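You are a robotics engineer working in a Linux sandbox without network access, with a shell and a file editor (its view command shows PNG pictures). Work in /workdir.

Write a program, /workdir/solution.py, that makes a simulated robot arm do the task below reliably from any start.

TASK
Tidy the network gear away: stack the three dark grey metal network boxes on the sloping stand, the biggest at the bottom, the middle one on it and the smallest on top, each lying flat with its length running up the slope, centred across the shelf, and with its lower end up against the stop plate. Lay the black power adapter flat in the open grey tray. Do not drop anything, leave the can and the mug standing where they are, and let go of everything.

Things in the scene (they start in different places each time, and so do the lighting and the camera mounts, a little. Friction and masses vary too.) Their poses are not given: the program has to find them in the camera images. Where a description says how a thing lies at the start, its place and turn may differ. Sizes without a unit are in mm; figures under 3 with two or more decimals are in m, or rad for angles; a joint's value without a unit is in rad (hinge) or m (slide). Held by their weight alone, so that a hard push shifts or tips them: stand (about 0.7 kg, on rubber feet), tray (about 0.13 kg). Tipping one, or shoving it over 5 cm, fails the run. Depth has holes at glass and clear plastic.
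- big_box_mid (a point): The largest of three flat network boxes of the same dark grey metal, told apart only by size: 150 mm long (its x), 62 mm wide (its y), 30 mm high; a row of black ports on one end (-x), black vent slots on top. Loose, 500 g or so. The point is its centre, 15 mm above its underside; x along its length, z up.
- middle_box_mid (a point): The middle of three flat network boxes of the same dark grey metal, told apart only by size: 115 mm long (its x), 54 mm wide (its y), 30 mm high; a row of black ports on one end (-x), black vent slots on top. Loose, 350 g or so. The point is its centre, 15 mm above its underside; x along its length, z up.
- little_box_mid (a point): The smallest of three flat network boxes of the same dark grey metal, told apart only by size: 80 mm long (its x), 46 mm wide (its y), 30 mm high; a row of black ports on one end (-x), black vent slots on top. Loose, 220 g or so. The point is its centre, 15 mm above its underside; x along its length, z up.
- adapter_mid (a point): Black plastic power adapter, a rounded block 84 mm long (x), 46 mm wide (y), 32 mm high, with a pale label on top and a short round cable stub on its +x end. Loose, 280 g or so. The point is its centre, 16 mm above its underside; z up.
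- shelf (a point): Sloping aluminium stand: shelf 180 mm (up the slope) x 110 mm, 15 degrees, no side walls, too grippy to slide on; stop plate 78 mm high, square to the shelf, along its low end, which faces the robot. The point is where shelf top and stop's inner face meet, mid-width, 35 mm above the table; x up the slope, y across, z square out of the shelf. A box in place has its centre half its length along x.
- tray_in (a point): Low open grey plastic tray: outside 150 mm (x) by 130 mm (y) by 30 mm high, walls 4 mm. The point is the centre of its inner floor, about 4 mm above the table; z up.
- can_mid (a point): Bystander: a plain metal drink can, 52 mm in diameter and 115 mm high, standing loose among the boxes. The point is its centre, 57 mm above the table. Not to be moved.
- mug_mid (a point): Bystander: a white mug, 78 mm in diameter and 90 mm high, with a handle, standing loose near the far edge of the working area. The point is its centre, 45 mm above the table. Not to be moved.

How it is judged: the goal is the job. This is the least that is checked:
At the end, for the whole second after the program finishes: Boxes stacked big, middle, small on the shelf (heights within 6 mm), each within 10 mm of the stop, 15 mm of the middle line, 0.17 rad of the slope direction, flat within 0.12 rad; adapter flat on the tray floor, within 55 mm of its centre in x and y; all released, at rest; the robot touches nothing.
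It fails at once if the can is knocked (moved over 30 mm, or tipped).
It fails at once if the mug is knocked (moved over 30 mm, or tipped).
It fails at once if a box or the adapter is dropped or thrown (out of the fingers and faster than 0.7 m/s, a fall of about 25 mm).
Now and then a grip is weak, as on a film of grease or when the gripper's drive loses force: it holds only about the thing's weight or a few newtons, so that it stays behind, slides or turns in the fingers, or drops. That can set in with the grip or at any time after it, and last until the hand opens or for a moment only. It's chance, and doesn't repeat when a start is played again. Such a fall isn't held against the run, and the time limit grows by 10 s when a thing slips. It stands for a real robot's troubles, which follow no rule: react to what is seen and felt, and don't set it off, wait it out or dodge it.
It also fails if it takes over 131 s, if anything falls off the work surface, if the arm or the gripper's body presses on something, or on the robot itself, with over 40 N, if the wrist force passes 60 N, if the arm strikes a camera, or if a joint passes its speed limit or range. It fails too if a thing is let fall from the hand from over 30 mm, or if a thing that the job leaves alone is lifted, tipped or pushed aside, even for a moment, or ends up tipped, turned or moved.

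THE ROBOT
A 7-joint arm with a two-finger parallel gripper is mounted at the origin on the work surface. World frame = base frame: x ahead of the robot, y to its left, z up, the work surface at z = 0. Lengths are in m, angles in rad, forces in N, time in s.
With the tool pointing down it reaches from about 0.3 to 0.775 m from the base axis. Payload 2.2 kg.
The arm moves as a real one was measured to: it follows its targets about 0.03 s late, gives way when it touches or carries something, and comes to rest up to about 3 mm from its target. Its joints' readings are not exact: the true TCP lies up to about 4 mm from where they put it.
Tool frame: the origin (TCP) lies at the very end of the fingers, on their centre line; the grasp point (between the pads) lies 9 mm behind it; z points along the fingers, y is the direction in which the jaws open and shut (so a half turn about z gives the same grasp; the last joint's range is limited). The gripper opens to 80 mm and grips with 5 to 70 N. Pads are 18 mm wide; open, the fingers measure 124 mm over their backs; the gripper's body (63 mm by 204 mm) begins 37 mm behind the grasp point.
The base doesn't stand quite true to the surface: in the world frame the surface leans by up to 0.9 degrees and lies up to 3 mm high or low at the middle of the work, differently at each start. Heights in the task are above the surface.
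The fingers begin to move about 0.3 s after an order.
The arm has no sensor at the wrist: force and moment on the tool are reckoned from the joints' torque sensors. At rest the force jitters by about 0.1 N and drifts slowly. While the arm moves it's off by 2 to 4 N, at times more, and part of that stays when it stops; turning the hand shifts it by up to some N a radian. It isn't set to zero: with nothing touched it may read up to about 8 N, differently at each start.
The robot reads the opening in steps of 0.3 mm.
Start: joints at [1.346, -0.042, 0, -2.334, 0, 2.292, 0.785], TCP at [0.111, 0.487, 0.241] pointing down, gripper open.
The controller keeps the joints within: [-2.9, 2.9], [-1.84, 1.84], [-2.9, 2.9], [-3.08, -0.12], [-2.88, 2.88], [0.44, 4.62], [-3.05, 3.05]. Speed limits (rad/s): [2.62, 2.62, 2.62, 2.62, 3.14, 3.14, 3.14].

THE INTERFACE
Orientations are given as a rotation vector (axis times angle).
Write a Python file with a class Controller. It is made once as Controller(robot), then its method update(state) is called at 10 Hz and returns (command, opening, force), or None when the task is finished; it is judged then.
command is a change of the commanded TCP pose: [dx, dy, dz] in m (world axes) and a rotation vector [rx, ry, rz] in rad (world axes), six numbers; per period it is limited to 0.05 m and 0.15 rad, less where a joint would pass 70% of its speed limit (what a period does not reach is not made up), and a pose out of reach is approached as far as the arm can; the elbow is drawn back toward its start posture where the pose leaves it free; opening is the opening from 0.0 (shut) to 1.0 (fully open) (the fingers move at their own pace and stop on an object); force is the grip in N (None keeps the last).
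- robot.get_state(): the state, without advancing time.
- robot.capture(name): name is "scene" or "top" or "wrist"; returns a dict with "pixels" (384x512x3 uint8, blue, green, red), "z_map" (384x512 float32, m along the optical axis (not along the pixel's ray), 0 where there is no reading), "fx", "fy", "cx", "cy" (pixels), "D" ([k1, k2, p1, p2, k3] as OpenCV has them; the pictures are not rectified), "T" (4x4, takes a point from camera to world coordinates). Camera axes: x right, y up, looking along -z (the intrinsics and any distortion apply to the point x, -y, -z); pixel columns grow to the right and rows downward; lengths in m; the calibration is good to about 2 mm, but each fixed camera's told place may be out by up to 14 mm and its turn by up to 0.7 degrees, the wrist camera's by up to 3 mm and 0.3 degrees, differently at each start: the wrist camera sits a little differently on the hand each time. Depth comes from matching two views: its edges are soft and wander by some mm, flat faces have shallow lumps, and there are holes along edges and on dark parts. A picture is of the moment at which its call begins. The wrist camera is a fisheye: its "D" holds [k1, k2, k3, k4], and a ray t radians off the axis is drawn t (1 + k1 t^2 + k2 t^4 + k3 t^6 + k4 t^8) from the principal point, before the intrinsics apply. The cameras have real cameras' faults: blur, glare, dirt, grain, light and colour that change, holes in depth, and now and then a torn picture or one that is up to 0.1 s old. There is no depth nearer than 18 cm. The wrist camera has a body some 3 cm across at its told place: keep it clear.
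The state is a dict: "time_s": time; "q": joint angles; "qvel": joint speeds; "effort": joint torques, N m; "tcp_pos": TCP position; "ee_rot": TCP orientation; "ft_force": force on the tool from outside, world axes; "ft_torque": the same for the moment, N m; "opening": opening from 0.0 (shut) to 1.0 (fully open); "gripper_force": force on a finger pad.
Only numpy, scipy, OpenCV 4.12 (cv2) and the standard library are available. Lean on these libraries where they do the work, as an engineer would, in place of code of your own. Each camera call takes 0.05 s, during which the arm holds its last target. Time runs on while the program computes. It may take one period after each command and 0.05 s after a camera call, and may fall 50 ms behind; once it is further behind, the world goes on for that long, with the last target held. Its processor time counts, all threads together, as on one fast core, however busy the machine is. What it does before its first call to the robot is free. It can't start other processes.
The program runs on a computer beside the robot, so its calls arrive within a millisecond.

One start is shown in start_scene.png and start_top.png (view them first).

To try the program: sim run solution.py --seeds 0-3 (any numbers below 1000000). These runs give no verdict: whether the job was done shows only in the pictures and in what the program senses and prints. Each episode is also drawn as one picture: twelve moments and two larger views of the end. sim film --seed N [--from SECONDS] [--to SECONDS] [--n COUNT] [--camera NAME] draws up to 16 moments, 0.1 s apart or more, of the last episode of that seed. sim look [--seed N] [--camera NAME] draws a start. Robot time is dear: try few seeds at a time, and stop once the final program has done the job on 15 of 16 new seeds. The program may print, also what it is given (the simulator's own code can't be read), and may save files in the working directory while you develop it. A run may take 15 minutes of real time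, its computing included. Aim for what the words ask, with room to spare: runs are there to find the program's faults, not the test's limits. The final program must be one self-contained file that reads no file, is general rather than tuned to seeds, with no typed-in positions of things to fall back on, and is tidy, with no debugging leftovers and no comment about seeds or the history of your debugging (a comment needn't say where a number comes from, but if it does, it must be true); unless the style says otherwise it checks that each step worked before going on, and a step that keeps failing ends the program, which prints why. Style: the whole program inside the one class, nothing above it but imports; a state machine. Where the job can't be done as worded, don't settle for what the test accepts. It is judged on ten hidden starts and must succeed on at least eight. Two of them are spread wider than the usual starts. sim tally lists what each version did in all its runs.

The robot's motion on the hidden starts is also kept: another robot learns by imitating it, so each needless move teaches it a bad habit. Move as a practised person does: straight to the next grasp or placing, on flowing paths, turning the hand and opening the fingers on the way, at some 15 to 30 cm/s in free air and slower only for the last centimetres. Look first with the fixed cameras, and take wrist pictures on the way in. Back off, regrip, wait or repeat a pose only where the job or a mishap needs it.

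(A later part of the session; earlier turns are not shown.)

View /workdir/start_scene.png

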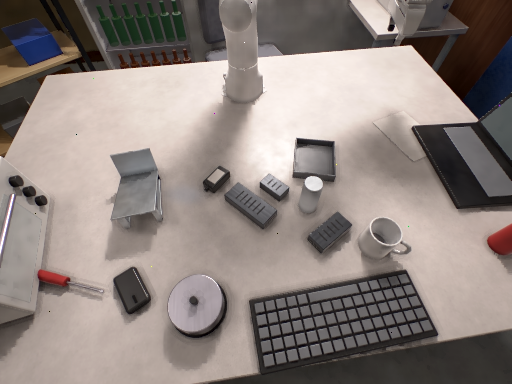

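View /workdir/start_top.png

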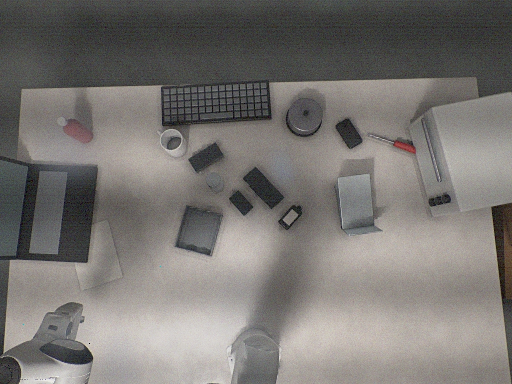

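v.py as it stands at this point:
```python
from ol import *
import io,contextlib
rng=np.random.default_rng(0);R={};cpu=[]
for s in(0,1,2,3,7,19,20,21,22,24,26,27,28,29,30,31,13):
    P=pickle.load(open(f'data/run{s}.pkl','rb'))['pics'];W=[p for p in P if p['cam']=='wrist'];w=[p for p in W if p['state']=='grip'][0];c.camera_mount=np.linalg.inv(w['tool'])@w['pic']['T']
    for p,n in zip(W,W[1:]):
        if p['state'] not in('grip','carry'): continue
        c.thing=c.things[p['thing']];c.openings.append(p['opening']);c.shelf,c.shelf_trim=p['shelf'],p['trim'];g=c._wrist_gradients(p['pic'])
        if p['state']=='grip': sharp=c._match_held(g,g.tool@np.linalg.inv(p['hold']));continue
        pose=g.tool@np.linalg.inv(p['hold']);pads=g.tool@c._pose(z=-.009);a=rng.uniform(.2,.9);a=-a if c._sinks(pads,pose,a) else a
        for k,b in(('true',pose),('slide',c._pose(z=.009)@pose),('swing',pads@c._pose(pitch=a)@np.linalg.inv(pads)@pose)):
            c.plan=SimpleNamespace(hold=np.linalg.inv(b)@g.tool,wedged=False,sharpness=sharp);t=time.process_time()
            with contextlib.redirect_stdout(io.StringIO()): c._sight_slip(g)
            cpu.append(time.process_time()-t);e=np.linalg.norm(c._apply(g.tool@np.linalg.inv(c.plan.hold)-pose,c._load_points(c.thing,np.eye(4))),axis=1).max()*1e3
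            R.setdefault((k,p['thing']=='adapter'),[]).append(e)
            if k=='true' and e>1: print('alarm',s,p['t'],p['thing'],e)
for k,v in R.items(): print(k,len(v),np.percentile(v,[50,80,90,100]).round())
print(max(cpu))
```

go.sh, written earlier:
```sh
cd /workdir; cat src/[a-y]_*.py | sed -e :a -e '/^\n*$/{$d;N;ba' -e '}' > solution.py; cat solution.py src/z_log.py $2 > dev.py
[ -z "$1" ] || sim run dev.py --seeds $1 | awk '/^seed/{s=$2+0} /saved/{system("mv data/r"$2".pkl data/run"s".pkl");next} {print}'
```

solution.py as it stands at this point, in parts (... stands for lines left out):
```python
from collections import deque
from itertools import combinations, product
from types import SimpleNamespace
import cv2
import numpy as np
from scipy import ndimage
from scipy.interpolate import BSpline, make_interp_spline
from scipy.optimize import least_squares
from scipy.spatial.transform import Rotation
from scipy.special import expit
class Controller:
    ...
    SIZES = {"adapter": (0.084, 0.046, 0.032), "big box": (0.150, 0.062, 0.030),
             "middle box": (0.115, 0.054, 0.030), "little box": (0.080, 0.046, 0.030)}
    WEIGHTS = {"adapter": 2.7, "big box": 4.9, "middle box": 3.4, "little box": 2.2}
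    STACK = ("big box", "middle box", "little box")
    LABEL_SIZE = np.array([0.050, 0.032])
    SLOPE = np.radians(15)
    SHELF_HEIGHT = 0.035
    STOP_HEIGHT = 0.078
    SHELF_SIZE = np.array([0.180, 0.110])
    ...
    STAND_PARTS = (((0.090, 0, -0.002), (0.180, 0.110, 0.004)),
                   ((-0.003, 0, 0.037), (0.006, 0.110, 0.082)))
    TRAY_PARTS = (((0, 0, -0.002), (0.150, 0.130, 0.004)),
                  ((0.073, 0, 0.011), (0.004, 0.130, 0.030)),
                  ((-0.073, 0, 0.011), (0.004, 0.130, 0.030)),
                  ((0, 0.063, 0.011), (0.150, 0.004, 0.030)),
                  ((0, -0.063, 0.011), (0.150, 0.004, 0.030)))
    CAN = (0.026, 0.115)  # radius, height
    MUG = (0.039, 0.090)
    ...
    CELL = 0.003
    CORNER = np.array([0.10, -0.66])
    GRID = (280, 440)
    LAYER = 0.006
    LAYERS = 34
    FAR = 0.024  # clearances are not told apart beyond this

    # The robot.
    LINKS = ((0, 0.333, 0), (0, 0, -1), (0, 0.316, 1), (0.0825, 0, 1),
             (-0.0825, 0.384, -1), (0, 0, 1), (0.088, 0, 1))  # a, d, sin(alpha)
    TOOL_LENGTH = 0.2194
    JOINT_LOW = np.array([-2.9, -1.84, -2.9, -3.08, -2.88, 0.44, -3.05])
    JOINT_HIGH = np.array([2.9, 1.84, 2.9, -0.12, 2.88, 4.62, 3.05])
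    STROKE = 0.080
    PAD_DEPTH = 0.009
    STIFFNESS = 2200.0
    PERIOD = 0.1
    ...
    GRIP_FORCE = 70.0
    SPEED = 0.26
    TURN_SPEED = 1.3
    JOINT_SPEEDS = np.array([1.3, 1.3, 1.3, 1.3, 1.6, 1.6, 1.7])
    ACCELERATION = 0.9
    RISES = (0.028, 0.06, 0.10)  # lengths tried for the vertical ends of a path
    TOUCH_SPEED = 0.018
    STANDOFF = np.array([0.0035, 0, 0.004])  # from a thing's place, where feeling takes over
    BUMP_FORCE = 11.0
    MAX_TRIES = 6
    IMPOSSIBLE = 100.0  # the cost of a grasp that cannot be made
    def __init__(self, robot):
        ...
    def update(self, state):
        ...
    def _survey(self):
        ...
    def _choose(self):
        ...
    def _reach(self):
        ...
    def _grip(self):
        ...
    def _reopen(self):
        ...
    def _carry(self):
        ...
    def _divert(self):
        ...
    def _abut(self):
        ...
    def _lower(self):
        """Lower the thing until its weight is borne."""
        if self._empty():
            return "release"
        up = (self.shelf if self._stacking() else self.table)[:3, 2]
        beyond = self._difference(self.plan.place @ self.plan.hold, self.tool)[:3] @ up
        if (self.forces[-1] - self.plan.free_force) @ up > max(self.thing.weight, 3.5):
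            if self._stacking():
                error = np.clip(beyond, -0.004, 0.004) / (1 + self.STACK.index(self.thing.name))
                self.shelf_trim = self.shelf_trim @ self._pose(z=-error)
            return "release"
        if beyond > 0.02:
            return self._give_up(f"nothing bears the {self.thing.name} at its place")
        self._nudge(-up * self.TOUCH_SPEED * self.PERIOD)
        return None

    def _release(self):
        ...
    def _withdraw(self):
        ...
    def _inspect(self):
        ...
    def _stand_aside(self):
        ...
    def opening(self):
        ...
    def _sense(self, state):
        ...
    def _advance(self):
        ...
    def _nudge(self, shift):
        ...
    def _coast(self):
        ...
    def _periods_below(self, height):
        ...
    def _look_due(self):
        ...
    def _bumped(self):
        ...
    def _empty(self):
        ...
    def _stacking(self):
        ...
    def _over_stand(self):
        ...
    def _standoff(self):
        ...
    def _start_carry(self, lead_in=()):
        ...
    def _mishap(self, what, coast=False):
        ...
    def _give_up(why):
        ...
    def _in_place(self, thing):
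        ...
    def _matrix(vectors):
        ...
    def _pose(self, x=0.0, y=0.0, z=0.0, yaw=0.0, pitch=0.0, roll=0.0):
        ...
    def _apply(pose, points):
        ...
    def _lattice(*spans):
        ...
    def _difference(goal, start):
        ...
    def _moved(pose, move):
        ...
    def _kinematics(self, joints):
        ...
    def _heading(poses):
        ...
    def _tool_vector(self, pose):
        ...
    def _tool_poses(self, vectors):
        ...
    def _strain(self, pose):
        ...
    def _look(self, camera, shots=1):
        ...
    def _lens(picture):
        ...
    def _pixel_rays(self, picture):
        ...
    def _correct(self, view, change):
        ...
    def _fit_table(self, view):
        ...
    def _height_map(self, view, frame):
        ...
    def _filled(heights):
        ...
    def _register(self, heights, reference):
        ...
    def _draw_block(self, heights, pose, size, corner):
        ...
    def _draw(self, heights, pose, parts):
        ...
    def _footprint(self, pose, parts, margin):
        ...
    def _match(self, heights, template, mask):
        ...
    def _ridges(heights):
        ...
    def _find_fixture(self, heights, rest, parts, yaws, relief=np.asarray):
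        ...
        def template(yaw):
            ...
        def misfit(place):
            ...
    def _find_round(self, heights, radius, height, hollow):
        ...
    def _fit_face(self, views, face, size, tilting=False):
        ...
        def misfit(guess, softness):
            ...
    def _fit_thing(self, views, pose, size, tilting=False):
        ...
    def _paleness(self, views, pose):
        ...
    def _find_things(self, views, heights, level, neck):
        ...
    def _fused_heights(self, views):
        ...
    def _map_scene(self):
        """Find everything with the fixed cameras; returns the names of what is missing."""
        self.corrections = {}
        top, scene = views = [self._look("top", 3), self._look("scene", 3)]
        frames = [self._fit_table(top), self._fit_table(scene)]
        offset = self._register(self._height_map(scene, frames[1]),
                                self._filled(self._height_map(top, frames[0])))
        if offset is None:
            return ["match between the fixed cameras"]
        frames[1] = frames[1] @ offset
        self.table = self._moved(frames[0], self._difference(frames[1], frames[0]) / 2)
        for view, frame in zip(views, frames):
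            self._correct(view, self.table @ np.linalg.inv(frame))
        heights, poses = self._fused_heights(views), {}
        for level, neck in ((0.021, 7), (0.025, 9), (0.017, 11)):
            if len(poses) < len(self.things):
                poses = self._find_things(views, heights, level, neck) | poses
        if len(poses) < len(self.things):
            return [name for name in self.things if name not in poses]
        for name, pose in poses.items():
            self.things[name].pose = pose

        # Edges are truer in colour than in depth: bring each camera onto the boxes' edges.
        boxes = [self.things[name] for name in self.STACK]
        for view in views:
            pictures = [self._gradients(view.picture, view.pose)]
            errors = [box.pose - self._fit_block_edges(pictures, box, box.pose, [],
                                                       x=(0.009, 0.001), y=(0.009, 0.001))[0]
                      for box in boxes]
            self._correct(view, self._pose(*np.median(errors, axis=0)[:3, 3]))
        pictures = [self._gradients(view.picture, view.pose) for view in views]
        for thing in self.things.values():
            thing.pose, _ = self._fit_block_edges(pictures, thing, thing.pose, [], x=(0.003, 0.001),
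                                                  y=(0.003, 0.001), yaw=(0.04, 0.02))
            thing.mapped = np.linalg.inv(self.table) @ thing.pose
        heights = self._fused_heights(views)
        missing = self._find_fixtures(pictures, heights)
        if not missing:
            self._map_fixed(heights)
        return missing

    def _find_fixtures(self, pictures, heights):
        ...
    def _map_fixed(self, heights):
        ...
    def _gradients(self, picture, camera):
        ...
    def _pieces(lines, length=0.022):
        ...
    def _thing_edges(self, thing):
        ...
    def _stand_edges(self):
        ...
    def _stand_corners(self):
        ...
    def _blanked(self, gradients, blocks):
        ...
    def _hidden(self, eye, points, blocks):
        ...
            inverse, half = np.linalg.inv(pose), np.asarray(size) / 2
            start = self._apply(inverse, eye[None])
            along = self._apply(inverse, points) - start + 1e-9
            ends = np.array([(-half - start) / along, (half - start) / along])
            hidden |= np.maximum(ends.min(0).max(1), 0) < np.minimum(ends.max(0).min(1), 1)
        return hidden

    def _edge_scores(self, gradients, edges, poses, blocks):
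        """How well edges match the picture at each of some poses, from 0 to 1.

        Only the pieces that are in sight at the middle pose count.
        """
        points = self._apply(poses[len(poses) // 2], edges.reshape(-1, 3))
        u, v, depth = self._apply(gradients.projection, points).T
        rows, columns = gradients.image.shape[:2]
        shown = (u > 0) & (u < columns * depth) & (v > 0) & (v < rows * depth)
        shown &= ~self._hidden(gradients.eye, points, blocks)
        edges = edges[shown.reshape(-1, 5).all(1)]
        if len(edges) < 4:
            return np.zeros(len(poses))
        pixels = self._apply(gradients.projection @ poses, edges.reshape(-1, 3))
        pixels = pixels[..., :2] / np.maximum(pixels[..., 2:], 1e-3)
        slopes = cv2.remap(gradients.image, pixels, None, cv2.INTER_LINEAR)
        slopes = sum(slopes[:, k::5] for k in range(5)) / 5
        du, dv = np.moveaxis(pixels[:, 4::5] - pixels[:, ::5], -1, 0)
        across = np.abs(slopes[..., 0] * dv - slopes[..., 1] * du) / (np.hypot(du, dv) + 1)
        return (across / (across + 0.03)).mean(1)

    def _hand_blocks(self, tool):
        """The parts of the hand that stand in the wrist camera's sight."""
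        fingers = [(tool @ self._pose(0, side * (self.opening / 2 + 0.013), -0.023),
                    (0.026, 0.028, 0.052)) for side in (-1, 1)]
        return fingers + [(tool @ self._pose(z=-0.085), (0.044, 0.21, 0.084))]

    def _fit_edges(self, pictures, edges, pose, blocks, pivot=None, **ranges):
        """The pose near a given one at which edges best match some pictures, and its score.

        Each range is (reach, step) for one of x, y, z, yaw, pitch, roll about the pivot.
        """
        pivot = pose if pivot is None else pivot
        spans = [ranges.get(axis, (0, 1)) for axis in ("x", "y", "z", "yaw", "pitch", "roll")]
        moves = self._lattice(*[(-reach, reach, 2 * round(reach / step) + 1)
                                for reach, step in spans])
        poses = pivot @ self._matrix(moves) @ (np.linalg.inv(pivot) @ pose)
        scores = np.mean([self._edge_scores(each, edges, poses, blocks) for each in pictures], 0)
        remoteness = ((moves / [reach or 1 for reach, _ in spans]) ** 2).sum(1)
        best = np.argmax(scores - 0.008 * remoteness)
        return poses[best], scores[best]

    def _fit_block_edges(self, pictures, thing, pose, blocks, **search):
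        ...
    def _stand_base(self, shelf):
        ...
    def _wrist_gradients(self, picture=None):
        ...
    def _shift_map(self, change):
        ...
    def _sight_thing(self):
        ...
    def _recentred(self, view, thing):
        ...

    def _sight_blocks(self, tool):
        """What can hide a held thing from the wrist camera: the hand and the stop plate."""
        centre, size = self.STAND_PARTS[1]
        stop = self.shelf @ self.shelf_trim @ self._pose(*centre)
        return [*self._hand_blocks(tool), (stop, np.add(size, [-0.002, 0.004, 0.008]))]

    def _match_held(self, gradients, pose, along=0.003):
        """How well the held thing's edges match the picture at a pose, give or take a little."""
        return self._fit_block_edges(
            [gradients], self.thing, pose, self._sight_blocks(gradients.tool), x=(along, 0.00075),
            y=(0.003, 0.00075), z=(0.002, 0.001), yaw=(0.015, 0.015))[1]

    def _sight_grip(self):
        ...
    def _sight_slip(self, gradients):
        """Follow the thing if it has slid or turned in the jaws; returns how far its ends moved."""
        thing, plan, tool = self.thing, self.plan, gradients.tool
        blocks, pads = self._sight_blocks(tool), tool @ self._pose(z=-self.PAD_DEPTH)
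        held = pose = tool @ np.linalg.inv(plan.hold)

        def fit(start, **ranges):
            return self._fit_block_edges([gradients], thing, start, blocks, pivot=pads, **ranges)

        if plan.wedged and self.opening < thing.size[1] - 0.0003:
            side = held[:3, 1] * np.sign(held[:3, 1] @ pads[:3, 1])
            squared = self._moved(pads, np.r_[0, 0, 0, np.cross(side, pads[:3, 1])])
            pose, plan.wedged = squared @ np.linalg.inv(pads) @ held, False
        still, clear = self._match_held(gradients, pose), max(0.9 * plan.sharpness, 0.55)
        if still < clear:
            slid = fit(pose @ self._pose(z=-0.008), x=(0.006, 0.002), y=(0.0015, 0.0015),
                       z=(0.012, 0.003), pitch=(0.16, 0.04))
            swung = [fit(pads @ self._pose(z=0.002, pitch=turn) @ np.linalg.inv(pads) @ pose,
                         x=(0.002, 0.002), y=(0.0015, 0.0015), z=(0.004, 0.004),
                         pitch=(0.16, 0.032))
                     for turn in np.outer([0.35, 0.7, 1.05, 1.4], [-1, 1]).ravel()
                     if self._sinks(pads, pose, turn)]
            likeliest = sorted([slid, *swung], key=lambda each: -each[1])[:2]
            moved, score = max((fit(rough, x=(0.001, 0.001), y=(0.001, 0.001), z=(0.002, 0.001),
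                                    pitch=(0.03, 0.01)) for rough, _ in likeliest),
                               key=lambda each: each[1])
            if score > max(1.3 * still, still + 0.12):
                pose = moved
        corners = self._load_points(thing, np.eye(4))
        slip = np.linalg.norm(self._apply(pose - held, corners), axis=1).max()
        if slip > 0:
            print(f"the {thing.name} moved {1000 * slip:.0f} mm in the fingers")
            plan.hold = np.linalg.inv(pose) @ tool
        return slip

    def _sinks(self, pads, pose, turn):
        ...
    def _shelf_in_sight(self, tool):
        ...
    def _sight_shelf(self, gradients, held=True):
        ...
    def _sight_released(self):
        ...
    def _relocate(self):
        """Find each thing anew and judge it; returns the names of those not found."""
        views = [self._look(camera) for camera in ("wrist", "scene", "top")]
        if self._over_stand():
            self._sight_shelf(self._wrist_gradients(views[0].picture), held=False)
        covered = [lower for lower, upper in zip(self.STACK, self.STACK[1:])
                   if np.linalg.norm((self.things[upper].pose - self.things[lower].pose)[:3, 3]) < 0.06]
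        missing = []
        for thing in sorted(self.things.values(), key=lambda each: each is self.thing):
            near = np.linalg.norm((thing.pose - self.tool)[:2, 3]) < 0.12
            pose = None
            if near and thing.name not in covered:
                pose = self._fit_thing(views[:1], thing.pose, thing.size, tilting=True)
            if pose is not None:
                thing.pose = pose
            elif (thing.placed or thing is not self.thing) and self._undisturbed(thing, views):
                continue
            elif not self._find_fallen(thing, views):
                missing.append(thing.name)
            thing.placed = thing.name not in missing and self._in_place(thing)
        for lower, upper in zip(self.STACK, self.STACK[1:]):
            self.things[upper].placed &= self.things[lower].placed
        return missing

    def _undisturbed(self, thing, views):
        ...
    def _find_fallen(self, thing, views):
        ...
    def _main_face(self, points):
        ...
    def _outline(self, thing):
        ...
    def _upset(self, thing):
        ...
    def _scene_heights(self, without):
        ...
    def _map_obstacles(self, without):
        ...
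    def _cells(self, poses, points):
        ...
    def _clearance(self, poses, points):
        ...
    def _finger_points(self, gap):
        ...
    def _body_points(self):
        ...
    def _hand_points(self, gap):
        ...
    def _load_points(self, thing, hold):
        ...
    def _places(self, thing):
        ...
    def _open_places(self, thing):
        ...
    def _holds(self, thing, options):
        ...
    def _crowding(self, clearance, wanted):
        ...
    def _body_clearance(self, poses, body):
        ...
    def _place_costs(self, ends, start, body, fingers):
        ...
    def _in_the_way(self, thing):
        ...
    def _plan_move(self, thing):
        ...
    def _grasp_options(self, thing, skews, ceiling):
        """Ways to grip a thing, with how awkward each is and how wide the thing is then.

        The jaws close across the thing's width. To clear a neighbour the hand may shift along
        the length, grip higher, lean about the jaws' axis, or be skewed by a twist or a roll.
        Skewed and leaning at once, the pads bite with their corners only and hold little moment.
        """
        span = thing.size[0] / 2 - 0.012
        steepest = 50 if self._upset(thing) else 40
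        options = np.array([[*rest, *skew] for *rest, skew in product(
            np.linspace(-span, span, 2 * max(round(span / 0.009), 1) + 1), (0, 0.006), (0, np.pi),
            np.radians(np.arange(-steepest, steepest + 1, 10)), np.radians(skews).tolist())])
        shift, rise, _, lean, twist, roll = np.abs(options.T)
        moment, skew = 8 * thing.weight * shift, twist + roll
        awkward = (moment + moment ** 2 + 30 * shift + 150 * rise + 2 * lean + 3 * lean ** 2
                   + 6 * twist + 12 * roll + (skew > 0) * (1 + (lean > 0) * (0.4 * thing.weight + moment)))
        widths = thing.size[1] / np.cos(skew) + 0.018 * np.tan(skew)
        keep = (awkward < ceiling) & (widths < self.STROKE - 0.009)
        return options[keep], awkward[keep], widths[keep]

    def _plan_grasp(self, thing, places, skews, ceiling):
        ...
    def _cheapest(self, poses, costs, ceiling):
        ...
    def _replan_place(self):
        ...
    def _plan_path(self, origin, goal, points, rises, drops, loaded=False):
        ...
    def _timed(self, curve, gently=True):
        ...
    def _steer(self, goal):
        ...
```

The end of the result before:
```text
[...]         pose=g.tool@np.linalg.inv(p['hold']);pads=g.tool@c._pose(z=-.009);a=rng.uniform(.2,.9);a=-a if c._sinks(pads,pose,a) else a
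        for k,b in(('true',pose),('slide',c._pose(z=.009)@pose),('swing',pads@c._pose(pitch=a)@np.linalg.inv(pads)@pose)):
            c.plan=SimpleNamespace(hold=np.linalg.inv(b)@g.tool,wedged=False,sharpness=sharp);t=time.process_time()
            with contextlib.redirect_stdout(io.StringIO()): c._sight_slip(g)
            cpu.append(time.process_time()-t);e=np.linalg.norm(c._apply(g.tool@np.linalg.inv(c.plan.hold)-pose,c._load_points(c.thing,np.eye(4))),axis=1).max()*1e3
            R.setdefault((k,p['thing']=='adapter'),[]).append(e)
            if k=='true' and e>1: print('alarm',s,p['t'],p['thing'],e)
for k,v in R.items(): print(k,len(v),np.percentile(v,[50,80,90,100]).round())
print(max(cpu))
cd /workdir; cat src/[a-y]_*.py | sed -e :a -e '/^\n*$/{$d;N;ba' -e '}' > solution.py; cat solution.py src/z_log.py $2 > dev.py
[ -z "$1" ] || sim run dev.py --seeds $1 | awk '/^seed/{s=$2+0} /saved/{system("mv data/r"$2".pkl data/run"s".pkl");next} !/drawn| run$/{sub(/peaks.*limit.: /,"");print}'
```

```bash
cd /workdir && cat ed.py; grep -n "def _edge_scores\|def _sight_slip\|def _match_held\|def _lower\|def _crowding\|def _strain\|def _undisturbed" src/*; python3 - <<'E'
from ed import *
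sub('d_see2','def _edge_scores(self, gradients, edges, poses, blocks):\n        """How well edges match the picture at each of some poses, from 0 to 1.\n\n        Only the pieces that are in sight at the middle pose count.','def _edge_scores(self, gradients, edges, poses, blocks, contrast):\n        """How well edges match the picture at each of some poses, from 0 to 1.\n\n        Only the pieces in sight at the middle pose count; one of the given contrast scores 0.5.')
sub('d_see2','(across + 0.03)','(across + contrast)')
sub('d_see2','blocks, pivot=None, **ranges):','blocks, pivot=None, contrast=FAINT, **ranges):')
sub('d_see2','        scores = np.mean([self._edge_scores(each, edges, poses, blocks) for each in pictures], 0)','        scores = np.mean([self._edge_scores(each, edges, poses, blocks, contrast)\n                          for each in pictures], axis=0)')
sub('a_head','    # The robot.\n','    # Contrasts of edges, as changes of log brightness per pixel.\n    FAINT = 0.03\n    BOLD = 0.12\n\n    # The robot.\n')
sub('d_see3','''    def _match_held(self, gradients, pose, along=0.003):''','''    def _match_held(self, gradients, pose, along=0.003, contrast=FAINT):''')
sub('d_see3','''            [gradients], self.thing, pose, self._sight_blocks(gradients.tool), x=(along, 0.00075),
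            y=(0.003, 0.00075), z=(0.002, 0.001), yaw=(0.015, 0.015))[1]''','''            [gradients], self.thing, pose, self._sight_blocks(gradients.tool), contrast=contrast,
            x=(along, 0.00075), y=(0.003, 0.00075), z=(0.002, 0.001), yaw=(0.015, 0.015))[1]''')
sub('d_see3','''            return self._fit_block_edges([gradients], thing, start, blocks, pivot=pads, **ranges)''','''            return self._fit_block_edges([gradients], thing, start, blocks, pivot=pads,
                                         contrast=self.BOLD, **ranges)''')
sub('d_see3','''        still, clear = self._match_held(gradients, pose), max(0.9 * plan.sharpness, 0.55)
        if still < clear:
''','''        if self._match_held(gradients, pose) < max(0.9 * plan.sharpness, 0.55):
            still = self._match_held(gradients, pose, contrast=self.BOLD)
''')
sub('d_see3','max(1.3 * still, still + 0.12)','max(1.4 * still, still + 0.1)')
E
bash go.sh; python3 v.py
```

```text
import re
def sub(f,a,b):
    p=f'src/{f}.py';s=open(p).read();assert s.count(a)==1,(f,s.count(a),a);open(p,'w').write(s.replace(a,b))
def func(f,name,b):
    p=f'src/{f}.py';s=open(p).read()
    m=re.search(r'(    @staticmethod\n)?    def %s\(.*?(?=^    (def |@|# ---)|\Z)'%name,s,re.S|re.M);assert m,name
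    open(p,'w').write(s[:m.start()]+(b.strip('\n')+'\n\n' if b else '')+s[m.end():])
src/b_states.py:168:    def _lower(self):
src/c_geom.py:72:    def _strain(self, pose):
src/d_see2.py:66:    def _edge_scores(self, gradients, edges, poses, blocks):
src/d_see3.py:78:    def _match_held(self, gradients, pose, along=0.003):
src/d_see3.py:98:    def _sight_slip(self, gradients):
src/d_see3.py:200:    def _undisturbed(self, thing, views):
src/e_plan.py:110:    def _crowding(self, clearance, wanted):
src/z_log.py:34:    def _sight_slip(s,g):
src/z_log.py:38:    def _lower(s):
Traceback (most recent call last):
  File "<stdin>", line 4, in <module>
  File "/workdir/ed.py", line 3, in sub
    p=f'src/{f}.py';s=open(p).read();assert s.count(a)==1,(f,s.count(a),a);open(p,'w').write(s.replace(a,b))
                                            ^^^^^^^^^^^^^
AssertionError: ('d_see2', 0, 'blocks, pivot=None, **ranges):')
Traceback (most recent call last):
  File "/workdir/v.py", line 9, in <module>
    if p['state']=='grip': sharp=c._match_held(g,g.tool@np.linalg.inv(p['hold']));continue
                                 ~~~~~~~~~~~~~^^^^^^^^^^^^^^^^^^^^^^^^^^^^^^^^^^^
  File "<string>", line 1039, in _match_held
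  File "<string>", line 977, in _fit_block_edges
  File "<string>", line 970, in _fit_edges
TypeError: Controller._edge_scores() missing 1 required positional argument: 'contrast'
```

```bash
cd /workdir && cat >> ed.py <<'E'
import glob
def any_(a,b):
    fs=[p for p in sorted(glob.glob('src/[a-y]_*.py')) if a in open(p).read()];assert len(fs)==1,(fs,a)
    sub(fs[0][4:-3],a,b)
E
python3 - <<'E'
from ed import *
any_('blocks, pivot=None, **ranges):','blocks, pivot=None, contrast=FAINT, **ranges):')
any_('        scores = np.mean([self._edge_scores(each, edges, poses, blocks) for each in pictures], 0)','        scores = np.mean([self._edge_scores(each, edges, poses, blocks, contrast)\n                          for each in pictures], axis=0)')
sub('a_head','    # The robot.\n','    # Contrasts of edges, as changes of log brightness per pixel.\n    FAINT = 0.03\n    BOLD = 0.12\n\n    # The robot.\n')
any_('''    def _match_held(self, gradients, pose, along=0.003):''','''    def _match_held(self, gradients, pose, along=0.003, contrast=FAINT):''')
any_('''            [gradients], self.thing, pose, self._sight_blocks(gradients.tool), x=(along, 0.00075),
            y=(0.003, 0.00075), z=(0.002, 0.001), yaw=(0.015, 0.015))[1]''','''            [gradients], self.thing, pose, self._sight_blocks(gradients.tool), contrast=contrast,
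            x=(along, 0.00075), y=(0.003, 0.00075), z=(0.002, 0.001), yaw=(0.015, 0.015))[1]''')
any_('''            return self._fit_block_edges([gradients], thing, start, blocks, pivot=pads, **ranges)''','''            return self._fit_block_edges([gradients], thing, start, blocks, pivot=pads,
                                         contrast=self.BOLD, **ranges)''')
any_('''        still, clear = self._match_held(gradients, pose), max(0.9 * plan.sharpness, 0.55)
        if still < clear:
''','''        if self._match_held(gradients, pose) < max(0.9 * plan.sharpness, 0.55):
            still = self._match_held(gradients, pose, contrast=self.BOLD)
''')
any_('max(1.3 * still, still + 0.12)','max(1.4 * still, still + 0.1)')
E
bash go.sh; python3 v.py; awk 'length>100{print FNR": "$0}' solution.py
```

```text
alarm 27 26.3167 little box 52.14311726780764
('true', True) 8 [0. 0. 0. 0.]
('slide', True) 8 [9. 9. 9. 9.]
('swing', True) 8 [ 9. 55. 64. 79.]
('true', False) 72 [ 0.  0.  0. 52.]
('slide', False) 72 [ 9.  9.  9. 23.]
('swing', False) 72 [  5.  28.  39. 125.]
0.08618189199999993
523:                 if room.min() > 0.15 and winding < 2.65 and joints[3] < -0.7 and wrist_height > 0.15:
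1147:                    if np.linalg.norm((self.things[upper].pose - self.things[lower].pose)[:3, 3]) < 0.06]
1173:             pixels = model.projectPoints(points[:, None], np.zeros(3), np.zeros(3), lens, distortion)
1174:             depths = cv2.remap(view.picture["z_map"], np.float32(pixels[0]), None, cv2.INTER_NEAREST)
1193:         sizes = np.array([(length, width, height), (length, height, width), (height, width, length)])
1337:         return 14 * np.maximum(1 - clearance / wanted, 0) ** 2 + self.IMPOSSIBLE * (clearance < 0.003)
1347:         return self._crowding(room, 0.008) + 0.5 * np.abs(self._heading(ends) - self._heading(start))
1400:                    + 6 * twist + 12 * roll + (skew > 0) * (1 + (lean > 0) * (0.4 * thing.weight + moment)))
1521:         limits = np.r_[0, np.minimum(np.sqrt(2 * self.ACCELERATION / (bends + 1e-6)), self.SPEED), 0]
```

```bash
cd /workdir && python3 - <<'E'
from ed import *
any_('''        if beyond > 0.02:
            return self._give_up(f"nothing bears the {self.thing.name} at its place")
''','''        if beyond > 0.02:
            print(f"nothing bears the {self.thing.name} here")
            self.plan.parking = True
            return "divert"
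''')
any_('''                if room.min() > 0.15 and winding < 2.65 and joints[3] < -0.7 and wrist_height > 0.15:
''','''                elbow_bent = joints[3] < -0.7
                if room.min() > 0.15 and winding < 2.65 and elbow_bent and wrist_height > 0.15:
''')
any_('''        covered = [lower for lower, upper in zip(self.STACK, self.STACK[1:])
                   if np.linalg.norm((self.things[upper].pose - self.things[lower].pose)[:3, 3]) < 0.06]
''','''        boxes = [self.things[name] for name in self.STACK]
        covered = [lower.name for lower, upper in zip(boxes, boxes[1:])
                   if np.linalg.norm((upper.pose - lower.pose)[:3, 3]) < 0.06]
''')
any_('''        for lower, upper in zip(self.STACK, self.STACK[1:]):
            self.things[upper].placed &= self.things[lower].placed
''','''        for lower, upper in zip(boxes, boxes[1:]):
            upper.placed &= lower.placed
''')
any_('''            pixels = model.projectPoints(points[:, None], np.zeros(3), np.zeros(3), lens, distortion)
            depths = cv2.remap(view.picture["z_map"], np.float32(pixels[0]), None, cv2.INTER_NEAREST)
''','''            pixels, _ = model.projectPoints(points[:, None], *np.zeros((2, 3)), lens, distortion)
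            depths = cv2.remap(view.picture["z_map"], np.float32(pixels), None, cv2.INTER_NEAREST)
''')
any_('''        sizes = np.array([(length, width, height), (length, height, width), (height, width, length)])
''','''        sizes = np.array([(length, width, height), (length, height, width),
                          (height, width, length)])
''')
any_('''        return 14 * np.maximum(1 - clearance / wanted, 0) ** 2 + self.IMPOSSIBLE * (clearance < 0.003)
''','''        shortfall = np.maximum(1 - clearance / wanted, 0)
        return 14 * shortfall ** 2 + self.IMPOSSIBLE * (clearance < 0.003)
''')
any_('''        return self._crowding(room, 0.008) + 0.5 * np.abs(self._heading(ends) - self._heading(start))
''','''        turn = np.abs(self._heading(ends) - self._heading(start))
        return self._crowding(room, 0.008) + 0.5 * turn
''')
any_('''        awkward = (moment + moment ** 2 + 30 * shift + 150 * rise + 2 * lean + 3 * lean ** 2
                   + 6 * twist + 12 * roll + (skew > 0) * (1 + (lean > 0) * (0.4 * thing.weight + moment)))
''','''        awkward = moment + moment ** 2 + 30 * shift + 150 * rise + 2 * lean + 3 * lean ** 2
        awkward += 6 * twist + 12 * roll + (skew > 0)
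        awkward += (skew > 0) * (lean > 0) * (0.4 * thing.weight + moment)
''')
any_('''        limits = np.r_[0, np.minimum(np.sqrt(2 * self.ACCELERATION / (bends + 1e-6)), self.SPEED), 0]
''','''        limits = np.pad(np.minimum(np.sqrt(2 * self.ACCELERATION / (bends + 1e-6)), self.SPEED), 1)
''')
E
bash go.sh; awk 'length>100{print FNR": "$0}' solution.py; python3 - <<'E'
import re
s=open('solution.py').read()
for n in re.findall(r'def (\w+)',s):
    if len(re.findall(r'\b'+n+r'\b',s))<2: print('once',n)
for n in set(re.findall(r'^    ([A-Z_]+) =',s,re.M)):
    if len(re.findall(r'\b'+n+r'\b',s))<2: print('once',n)
E
python3 -m pyflakes solution.py 2>&1|head; cp solution.py keep.py; sim run solution.py --seeds 100-103
```

```text
once __init__
once update
once _survey
once _choose
once _reach
once _grip
once _reopen
once _carry
once _divert
once _abut
once _lower
once _release
once _withdraw
once _inspect
once _stand_aside
seed 100: ran (32.81 s, 0.46 s of it while the program computed)
  peaks (forces smoothed over 0.04 s; joint_speed as a share of its limit): {'wrist_N': 8.57, 'joint_speed': 0.59}
seed 101: ran (33.16 s, 0.46 s of it while the program computed)
  peaks (forces smoothed over 0.04 s; joint_speed as a share of its limit): {'wrist_N': 8.72, 'joint_speed': 0.5}
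seed 102: ran (37.95 s, 0.4 s of it while the program computed)
  peaks (forces smoothed over 0.04 s; joint_speed as a share of its limit): {'wrist_N': 7.04, 'joint_speed': 0.42}
seed 103: ran (31.92 s, 0.42 s of it while the program computed)
  peaks (forces smoothed over 0.04 s; joint_speed as a share of its limit): {'wrist_N': 8.09, 'joint_speed': 0.56}
seed 100 drawn, picture: /workdir/pics/film_96_100.png
seed 101 drawn, picture: /workdir/pics/film_96_101.png
seed 102 drawn, picture: /workdir/pics/film_96_102.png
seed 103 drawn, picture: /workdir/pics/film_96_103.png
4 run
```

View /workdir/pics/film_96_100.png

View /workdir/pics/film_96_101.png

View /workdir/pics/film_96_102.png

View /workdir/pics/film_96_103.png

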